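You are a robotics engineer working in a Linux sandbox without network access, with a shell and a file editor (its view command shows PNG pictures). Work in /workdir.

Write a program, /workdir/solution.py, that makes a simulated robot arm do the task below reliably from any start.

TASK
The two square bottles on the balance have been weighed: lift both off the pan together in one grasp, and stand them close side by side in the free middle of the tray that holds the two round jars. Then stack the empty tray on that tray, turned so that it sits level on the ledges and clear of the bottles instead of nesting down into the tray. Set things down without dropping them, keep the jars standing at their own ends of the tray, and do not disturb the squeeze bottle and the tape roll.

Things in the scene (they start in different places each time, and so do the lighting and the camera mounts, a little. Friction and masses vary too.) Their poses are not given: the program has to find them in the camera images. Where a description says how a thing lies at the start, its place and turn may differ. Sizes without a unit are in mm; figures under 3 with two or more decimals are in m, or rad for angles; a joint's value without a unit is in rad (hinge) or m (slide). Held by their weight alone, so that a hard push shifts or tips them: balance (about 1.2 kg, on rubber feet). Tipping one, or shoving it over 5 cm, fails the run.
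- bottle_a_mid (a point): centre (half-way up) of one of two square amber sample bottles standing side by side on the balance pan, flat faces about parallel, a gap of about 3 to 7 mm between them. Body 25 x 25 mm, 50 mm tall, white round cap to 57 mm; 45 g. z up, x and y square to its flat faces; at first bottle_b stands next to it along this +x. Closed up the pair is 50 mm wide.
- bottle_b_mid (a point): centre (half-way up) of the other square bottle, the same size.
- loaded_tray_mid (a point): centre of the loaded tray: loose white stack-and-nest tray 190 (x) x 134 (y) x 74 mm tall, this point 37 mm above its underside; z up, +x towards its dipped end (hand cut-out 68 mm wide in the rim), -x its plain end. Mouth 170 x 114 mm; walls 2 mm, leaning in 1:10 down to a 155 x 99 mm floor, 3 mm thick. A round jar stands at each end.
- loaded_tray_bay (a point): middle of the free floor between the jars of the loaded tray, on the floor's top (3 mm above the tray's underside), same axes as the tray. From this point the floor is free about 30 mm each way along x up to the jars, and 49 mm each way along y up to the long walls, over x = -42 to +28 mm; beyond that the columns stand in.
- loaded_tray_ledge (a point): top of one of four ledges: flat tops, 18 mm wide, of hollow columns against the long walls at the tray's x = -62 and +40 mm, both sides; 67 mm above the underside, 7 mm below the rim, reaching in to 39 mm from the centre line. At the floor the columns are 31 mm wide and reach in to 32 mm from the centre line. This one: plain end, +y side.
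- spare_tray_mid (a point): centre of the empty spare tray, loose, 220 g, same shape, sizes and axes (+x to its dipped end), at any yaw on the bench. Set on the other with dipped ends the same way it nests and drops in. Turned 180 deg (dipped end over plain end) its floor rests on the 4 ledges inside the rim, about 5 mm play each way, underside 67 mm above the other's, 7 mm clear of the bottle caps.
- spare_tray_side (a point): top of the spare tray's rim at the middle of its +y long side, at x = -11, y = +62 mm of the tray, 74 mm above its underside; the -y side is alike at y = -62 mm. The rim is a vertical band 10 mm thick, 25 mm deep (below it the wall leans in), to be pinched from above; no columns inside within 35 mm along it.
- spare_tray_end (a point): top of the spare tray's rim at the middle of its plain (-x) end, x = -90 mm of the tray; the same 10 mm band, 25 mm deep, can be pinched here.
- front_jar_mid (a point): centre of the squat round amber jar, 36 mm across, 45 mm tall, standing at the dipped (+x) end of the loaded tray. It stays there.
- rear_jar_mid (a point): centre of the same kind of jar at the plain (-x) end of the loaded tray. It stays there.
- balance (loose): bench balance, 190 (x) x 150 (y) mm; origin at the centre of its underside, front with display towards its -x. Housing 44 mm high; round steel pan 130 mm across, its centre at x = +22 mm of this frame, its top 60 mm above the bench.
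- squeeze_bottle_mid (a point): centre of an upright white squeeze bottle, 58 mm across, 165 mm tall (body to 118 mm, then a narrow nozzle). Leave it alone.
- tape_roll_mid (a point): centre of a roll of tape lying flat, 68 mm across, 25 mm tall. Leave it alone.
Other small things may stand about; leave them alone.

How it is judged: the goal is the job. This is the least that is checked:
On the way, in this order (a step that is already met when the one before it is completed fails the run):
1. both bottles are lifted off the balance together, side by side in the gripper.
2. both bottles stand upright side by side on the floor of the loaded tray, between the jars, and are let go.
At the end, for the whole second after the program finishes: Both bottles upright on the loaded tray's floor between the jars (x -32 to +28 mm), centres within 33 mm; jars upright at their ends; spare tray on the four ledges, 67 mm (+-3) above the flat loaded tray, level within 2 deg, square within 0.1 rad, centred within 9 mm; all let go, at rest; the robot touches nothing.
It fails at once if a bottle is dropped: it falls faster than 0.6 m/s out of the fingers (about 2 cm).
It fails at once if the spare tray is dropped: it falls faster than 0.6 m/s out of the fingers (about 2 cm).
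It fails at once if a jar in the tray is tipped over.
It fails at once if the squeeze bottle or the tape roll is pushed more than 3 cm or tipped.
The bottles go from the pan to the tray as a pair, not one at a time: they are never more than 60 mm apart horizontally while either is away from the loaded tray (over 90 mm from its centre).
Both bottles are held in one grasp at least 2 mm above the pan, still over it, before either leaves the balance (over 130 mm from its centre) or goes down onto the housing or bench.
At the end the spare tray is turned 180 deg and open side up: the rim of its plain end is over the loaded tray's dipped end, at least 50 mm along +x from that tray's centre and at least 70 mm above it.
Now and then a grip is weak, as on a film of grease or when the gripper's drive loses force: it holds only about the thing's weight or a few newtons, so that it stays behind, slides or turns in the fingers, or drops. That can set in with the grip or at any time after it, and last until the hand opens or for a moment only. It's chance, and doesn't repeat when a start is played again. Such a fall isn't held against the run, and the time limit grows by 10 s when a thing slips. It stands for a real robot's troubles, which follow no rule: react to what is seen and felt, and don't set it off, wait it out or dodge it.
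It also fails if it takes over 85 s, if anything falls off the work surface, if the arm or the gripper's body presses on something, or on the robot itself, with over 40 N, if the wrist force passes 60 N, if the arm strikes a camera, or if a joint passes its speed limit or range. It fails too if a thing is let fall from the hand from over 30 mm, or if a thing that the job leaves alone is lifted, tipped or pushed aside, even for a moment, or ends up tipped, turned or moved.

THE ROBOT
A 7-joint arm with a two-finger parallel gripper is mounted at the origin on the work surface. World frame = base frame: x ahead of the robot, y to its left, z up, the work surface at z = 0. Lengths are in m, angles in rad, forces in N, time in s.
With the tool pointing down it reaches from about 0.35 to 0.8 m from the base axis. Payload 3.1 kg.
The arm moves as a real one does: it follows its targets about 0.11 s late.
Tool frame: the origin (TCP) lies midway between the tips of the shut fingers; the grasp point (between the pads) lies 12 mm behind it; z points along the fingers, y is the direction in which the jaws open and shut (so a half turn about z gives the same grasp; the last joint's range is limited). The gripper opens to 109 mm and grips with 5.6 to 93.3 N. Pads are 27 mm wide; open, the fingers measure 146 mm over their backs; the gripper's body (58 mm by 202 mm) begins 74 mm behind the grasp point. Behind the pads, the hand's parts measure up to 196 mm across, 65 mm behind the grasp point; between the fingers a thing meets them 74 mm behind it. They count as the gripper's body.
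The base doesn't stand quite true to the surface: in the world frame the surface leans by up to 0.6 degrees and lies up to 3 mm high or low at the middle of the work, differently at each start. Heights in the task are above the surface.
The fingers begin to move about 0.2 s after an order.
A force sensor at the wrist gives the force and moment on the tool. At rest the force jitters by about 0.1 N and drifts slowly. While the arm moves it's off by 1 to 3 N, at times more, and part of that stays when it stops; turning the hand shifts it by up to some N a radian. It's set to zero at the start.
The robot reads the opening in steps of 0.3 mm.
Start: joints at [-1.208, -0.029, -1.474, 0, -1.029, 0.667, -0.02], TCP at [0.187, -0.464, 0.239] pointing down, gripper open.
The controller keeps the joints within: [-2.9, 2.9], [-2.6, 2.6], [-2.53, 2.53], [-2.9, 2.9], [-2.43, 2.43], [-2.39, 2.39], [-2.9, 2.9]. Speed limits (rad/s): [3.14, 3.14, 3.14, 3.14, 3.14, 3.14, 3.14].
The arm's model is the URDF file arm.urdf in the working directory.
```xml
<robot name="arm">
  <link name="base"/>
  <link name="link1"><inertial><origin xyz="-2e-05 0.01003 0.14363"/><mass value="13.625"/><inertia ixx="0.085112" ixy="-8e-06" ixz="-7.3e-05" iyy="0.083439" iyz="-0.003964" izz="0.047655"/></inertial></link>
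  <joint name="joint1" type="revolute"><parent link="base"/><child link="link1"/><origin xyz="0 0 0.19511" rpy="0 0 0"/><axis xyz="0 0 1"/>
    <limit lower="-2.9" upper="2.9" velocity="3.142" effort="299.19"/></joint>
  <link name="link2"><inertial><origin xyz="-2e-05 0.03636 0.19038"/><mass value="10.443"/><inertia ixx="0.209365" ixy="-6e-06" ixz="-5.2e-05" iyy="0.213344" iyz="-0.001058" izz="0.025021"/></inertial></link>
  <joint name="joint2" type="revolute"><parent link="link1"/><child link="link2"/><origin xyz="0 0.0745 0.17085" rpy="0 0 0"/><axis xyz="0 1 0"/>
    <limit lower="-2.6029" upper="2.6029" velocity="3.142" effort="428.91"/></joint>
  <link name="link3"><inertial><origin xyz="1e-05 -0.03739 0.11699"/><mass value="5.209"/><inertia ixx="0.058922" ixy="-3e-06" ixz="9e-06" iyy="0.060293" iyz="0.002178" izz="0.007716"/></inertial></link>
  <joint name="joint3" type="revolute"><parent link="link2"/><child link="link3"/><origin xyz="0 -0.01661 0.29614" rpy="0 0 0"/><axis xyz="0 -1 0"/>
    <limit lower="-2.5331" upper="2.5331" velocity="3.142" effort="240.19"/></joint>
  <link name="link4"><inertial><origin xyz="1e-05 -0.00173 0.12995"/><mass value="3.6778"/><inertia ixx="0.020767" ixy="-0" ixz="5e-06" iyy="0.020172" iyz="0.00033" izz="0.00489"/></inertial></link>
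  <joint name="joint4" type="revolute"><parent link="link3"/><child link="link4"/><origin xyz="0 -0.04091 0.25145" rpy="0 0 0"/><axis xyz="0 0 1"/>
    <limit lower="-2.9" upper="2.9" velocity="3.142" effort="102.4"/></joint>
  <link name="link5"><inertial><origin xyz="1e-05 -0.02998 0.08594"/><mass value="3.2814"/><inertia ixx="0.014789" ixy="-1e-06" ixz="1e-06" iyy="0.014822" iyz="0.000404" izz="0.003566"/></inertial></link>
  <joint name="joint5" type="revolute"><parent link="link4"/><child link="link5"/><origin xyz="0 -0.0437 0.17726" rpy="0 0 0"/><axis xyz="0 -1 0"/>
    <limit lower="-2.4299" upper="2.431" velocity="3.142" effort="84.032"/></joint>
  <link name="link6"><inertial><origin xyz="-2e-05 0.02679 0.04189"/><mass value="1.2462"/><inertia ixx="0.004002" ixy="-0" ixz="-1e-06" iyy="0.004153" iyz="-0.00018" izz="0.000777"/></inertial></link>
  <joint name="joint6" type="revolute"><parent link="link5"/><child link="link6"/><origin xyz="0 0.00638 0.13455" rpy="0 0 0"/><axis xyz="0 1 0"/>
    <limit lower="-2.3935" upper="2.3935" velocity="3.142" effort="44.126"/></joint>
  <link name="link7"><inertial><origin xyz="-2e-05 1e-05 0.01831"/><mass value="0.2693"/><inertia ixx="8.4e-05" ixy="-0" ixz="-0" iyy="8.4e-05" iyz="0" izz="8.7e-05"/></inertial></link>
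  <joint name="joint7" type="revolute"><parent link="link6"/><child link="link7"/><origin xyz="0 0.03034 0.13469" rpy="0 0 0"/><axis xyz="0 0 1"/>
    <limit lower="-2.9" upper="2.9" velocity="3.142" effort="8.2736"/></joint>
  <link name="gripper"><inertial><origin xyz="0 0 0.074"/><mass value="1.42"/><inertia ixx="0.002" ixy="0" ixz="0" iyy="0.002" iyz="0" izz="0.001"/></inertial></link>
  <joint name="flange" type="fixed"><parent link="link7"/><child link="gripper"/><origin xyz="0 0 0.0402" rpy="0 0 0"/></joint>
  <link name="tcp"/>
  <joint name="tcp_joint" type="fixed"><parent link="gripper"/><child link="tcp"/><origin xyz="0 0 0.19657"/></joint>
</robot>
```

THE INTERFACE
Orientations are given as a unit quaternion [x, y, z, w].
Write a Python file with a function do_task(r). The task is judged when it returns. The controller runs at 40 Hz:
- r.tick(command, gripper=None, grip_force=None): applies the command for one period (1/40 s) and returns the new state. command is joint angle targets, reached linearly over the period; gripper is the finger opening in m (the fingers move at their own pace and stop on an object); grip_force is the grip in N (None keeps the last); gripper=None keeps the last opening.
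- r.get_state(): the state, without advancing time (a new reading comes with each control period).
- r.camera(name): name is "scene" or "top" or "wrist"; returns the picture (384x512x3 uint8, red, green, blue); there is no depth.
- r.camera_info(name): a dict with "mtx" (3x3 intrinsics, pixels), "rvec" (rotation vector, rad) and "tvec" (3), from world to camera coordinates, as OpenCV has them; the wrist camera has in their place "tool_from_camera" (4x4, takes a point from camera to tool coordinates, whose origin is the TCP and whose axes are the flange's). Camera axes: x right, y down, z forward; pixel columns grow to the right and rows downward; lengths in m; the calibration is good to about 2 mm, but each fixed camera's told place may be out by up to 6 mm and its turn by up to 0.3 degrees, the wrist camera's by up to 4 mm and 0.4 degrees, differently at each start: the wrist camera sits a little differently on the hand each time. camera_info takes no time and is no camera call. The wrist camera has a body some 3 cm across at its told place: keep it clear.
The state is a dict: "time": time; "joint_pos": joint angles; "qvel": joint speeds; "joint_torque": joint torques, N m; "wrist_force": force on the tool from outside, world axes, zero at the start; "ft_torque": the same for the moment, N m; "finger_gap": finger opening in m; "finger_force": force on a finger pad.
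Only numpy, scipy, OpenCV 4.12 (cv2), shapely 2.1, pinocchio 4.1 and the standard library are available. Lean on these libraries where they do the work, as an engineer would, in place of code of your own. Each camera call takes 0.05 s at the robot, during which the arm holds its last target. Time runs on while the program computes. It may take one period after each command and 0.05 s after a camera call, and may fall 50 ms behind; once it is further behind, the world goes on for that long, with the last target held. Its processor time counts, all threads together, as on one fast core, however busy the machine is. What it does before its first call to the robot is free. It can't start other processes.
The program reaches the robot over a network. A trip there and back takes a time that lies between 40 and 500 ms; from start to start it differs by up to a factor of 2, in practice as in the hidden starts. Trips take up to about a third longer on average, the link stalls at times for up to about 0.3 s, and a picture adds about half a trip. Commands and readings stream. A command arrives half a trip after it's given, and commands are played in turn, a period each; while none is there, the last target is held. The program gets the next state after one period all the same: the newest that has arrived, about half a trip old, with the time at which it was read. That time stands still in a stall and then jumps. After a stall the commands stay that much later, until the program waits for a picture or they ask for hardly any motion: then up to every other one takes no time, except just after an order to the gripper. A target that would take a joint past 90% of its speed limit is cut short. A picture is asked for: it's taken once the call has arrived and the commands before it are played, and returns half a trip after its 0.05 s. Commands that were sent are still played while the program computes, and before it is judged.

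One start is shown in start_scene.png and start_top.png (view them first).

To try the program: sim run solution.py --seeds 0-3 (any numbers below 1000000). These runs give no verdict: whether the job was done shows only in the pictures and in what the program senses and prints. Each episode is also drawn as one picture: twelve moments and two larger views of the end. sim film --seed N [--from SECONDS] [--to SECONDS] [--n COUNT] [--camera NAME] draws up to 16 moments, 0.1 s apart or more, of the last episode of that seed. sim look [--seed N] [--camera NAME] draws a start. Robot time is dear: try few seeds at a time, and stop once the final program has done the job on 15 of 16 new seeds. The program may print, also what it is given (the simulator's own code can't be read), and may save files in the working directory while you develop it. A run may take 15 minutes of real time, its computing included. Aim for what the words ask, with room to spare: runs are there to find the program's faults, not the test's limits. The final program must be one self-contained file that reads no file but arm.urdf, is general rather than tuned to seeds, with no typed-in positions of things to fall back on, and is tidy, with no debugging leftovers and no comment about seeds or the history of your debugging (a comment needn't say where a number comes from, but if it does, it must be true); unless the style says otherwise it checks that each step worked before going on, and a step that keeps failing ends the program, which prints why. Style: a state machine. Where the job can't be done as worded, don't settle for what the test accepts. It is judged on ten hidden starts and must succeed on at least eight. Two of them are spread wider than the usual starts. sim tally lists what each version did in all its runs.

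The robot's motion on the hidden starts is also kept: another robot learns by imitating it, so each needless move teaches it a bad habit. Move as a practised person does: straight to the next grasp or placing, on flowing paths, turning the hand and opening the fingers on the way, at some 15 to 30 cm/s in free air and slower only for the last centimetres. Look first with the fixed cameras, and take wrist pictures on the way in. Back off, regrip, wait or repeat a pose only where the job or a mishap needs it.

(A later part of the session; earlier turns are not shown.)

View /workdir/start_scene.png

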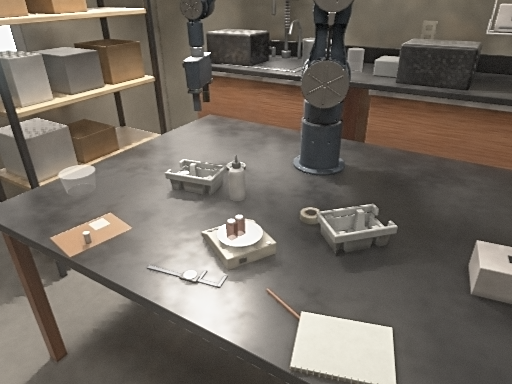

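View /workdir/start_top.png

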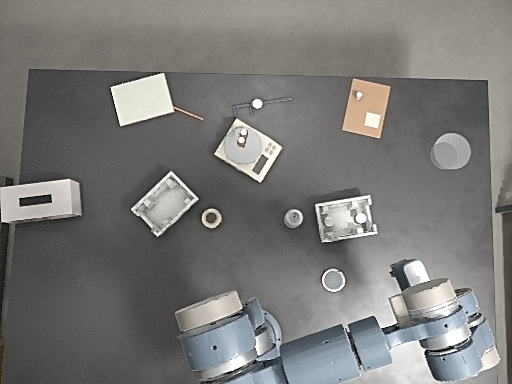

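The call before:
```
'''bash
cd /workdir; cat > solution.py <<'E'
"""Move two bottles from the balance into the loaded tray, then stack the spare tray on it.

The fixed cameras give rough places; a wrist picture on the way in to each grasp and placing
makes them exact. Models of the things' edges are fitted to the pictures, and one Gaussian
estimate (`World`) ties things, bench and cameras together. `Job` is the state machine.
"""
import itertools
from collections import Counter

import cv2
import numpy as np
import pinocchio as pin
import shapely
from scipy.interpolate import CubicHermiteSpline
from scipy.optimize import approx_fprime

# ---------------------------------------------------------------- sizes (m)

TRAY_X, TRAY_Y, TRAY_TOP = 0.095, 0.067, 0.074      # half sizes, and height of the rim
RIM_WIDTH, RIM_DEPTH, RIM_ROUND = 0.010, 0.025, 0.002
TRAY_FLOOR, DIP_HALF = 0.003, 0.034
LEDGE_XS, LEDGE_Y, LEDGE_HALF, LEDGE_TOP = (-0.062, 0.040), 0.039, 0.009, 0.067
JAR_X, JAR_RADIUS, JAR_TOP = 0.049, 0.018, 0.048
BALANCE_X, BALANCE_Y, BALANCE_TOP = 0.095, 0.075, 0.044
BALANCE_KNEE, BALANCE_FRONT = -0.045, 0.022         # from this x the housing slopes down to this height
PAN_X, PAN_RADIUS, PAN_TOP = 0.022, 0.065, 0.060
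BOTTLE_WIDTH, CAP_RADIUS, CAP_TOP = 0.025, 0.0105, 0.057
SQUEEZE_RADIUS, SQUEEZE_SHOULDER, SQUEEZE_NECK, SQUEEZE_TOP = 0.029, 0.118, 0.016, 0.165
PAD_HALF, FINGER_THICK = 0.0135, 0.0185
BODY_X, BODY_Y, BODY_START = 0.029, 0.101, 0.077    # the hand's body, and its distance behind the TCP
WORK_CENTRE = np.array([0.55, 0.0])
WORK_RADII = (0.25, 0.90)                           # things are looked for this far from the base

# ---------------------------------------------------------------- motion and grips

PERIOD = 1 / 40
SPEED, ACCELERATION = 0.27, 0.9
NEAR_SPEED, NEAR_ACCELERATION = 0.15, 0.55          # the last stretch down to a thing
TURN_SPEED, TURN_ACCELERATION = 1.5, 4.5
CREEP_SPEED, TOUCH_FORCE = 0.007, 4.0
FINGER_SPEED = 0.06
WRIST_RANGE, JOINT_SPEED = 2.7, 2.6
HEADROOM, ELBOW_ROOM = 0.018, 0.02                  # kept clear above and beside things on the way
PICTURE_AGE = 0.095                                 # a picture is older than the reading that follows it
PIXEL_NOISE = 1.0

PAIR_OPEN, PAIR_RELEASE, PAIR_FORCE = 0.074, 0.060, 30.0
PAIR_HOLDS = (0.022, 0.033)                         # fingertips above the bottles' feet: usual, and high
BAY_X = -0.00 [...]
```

View /tmp/m.png

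```text
0 0.29 [0.67, 0.65] [(0.65, 0.75), (0.53, 0.02), (0.36, 0.09)]
1 0.28 [0.46, 0.63] [(0.63, 0.6), (0.54, 0.02), (0.35, 0.23)]
2 0.26 [0.6, 0.51] [(0.6, 0.34), (0.52, 0.04), (0.36, 0.22)]
3 0.26 [0.75, 0.53] [(0.64, 0.07), (0.53, 0.02), (0.38, 0.12)]
4 0.22 [0.44, 0.51] [(0.59, 0.23), (0.52, 0.07), (0.37, 0.11)]
5 0.22 [0.78, 1.02] [(0.61, -0.09), (0.54, 0.06), (0.38, 0.22)]
6 0.23 [0.6, 0.86] [(0.6, 0.58), (0.5, 0.05), (0.39, 0.32)]
7 0.22 [0.74, 0.74] [(0.65, 0.12), (0.54, 0.11), (0.36, 0.13)]
8 0.22 [0.59, 0.71] [(0.66, 0.14), (0.52, 0.13), (0.35, 0.12)]
9 0.21 [0.59, 0.77] [(0.65, 0.71), (0.57, 0.05), (0.41, 0.1)]
10 0.22 [0.75, 0.64] [(0.65, 0.72), (0.53, 0.11), (0.34, 0.04)]
11 0.22 [0.72, 0.25] [(0.62, 0.38), (0.61, 0.08), (0.37, 0.12)]
12 0.32 [0.81, 0.72] [(0.63, 0.53), (0.54, 0.07), (0.41, 0.45)]
13 0.35 [0.76, 0.64] [(0.64, 0.68), (0.53, 0.01), (0.36, 0.36)]
14 0.35 [0.86, 0.61] [(0.65, 0.57), (0.53, 0.05), (0.38, 0.44)]
15 0.33 [0.59, 0.43] [(0.6, 0.74), (0.49, 0.03), (0.37, 0.26)]
16 0.33 [0.65, 0.53] [(0.56, 0.16), (0.56, 0.35), (0.36, 0.05)]
17 0.33 [0.65, 0.55] [(0.6, 0.74), (0.52, 0.06), (0.38, 0.07)]
18 0.33 [0.49, 0.64] [(0.62, 0.04), (0.53, 0.07), (0.35, 0.13)]
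19 0.32 [0.47, 0.69] [(0.64, 0.78), (0.51, 0.25), (0.37, 0.1)]
20 0.33 [0.69, 0.7] [(0.66, 0.21), (0.57, 0.04), (0.34, 0.05)]
21 0.31 [0.79, 0.71] [(0.6, 0.79), (0.48, 0.05), (0.37, 0.02)]
22 0.32 [0.75, 0.6] [(0.66, 0.06), (0.49, 0.04), (0.42, 0.6)]
23 0.33 [0.74, 0.67] [(0.62, 0.49), (0.55, 0.04), (0.37, 0.06)]
24 0.32 [0.55, 0.66] [(0.67, -0.04), (0.56, 0.05), (0.39, 0.72)]
25 0.32 [0.69, 0.6] [(0.61, 0.29), (0.57, 0.04), (0.39, 0.05)]
26 0.33 [0.53, 0.63] [(0.66, 0.14), (0.54, 0.04), (0.36, 0.04)]
27 0.3 [0.52, 0.95] [(0.64, 0.07), (0.56, 0.25), (0.37, 0.05)]
28 0.3 [0.59, 0.52] [(0.59, 0.37), (0.53, 0.67), (0.34, 0.07)]
29 0.3 [0.61, 0.78] [(0.58, 0.1), (0.51, 0.34), (0.37, 0.08)]
30 0.32 [0.66, 0.56] [(0.64, 0.52), (0.46, 0.0), (0.38, 0.09)]
31 0.33 [0.55, 0.73] [(0.64, 0.12), (0.58, 0.12), (0.39, 0.19)]
32 0.32 [0.61, 0.74] [(0.55, 0.04), (0.52, 0.01), (0.38, 0.07)]
33 0.33 [0.95, 0.81] [(0.61, 0.08), (0.45, 0.12), (0.44, 0.02)]
34 0.34 [0.53, 0.7] [(0.59, 0.75), (0.58, 0.09), (0.38, 0.18)]
35 0.25 [0.75, 0.67] [(0.6, 0.44), (0.49, 0.13), (0.37, 0.04)]
36 0.32 [0.67, 0.66] [(0.65, 0.74), (0.53, 0.27), (0.36, 0.03)]
37 0.28 [0.71, 0.53] [(0.61, 0.25), (0.52, 0.03), (0.34, 0.03)]
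38 0.25 [0.7, 0.45] [(0.62, 0.29), (0.52, 0.38), (0.37, 0.21)]
39 0.23 [0.68, 0.56] [(0.67, 0.66), (0.57, 0.02), (0.35, 0.6)]
40 0.46 [0.7, 0.78] [(0.59, 0.01), (0.5, 0.01), (0.39, 0.18)]
41 0.44 [0.69, 0.64] [(0.66, 0.77), (0.5, 0.03), (0.4, 0.24)]
42 0.45 [0.75, 0.5] [(0.61, 0.69), (0.49, 0.05), (0.36, 0.15)]
43 0.3 [0.5, 0.68] [(0.63, 0.54), (0.53, 0.07), (0.38, 0.03)]
44 0.25 [0.81, 0.65] [(0.63, 0.4), (0.56, 0.02), (0.39, 0.2)]
45 0.23 [0.76, 0.58] [(0.63, 0.08), (0.43, 0.02), (0.34, 0.03)]
46 0.27 [0.61, 0.43] [(0.63, 0.05), (0.52, 0.09), (0.35, 0.09)]
47 0.42 [0.77, 0.88] [(0.61, 0.8), (0.55, 0.06), (0.38, 0.07)]
```

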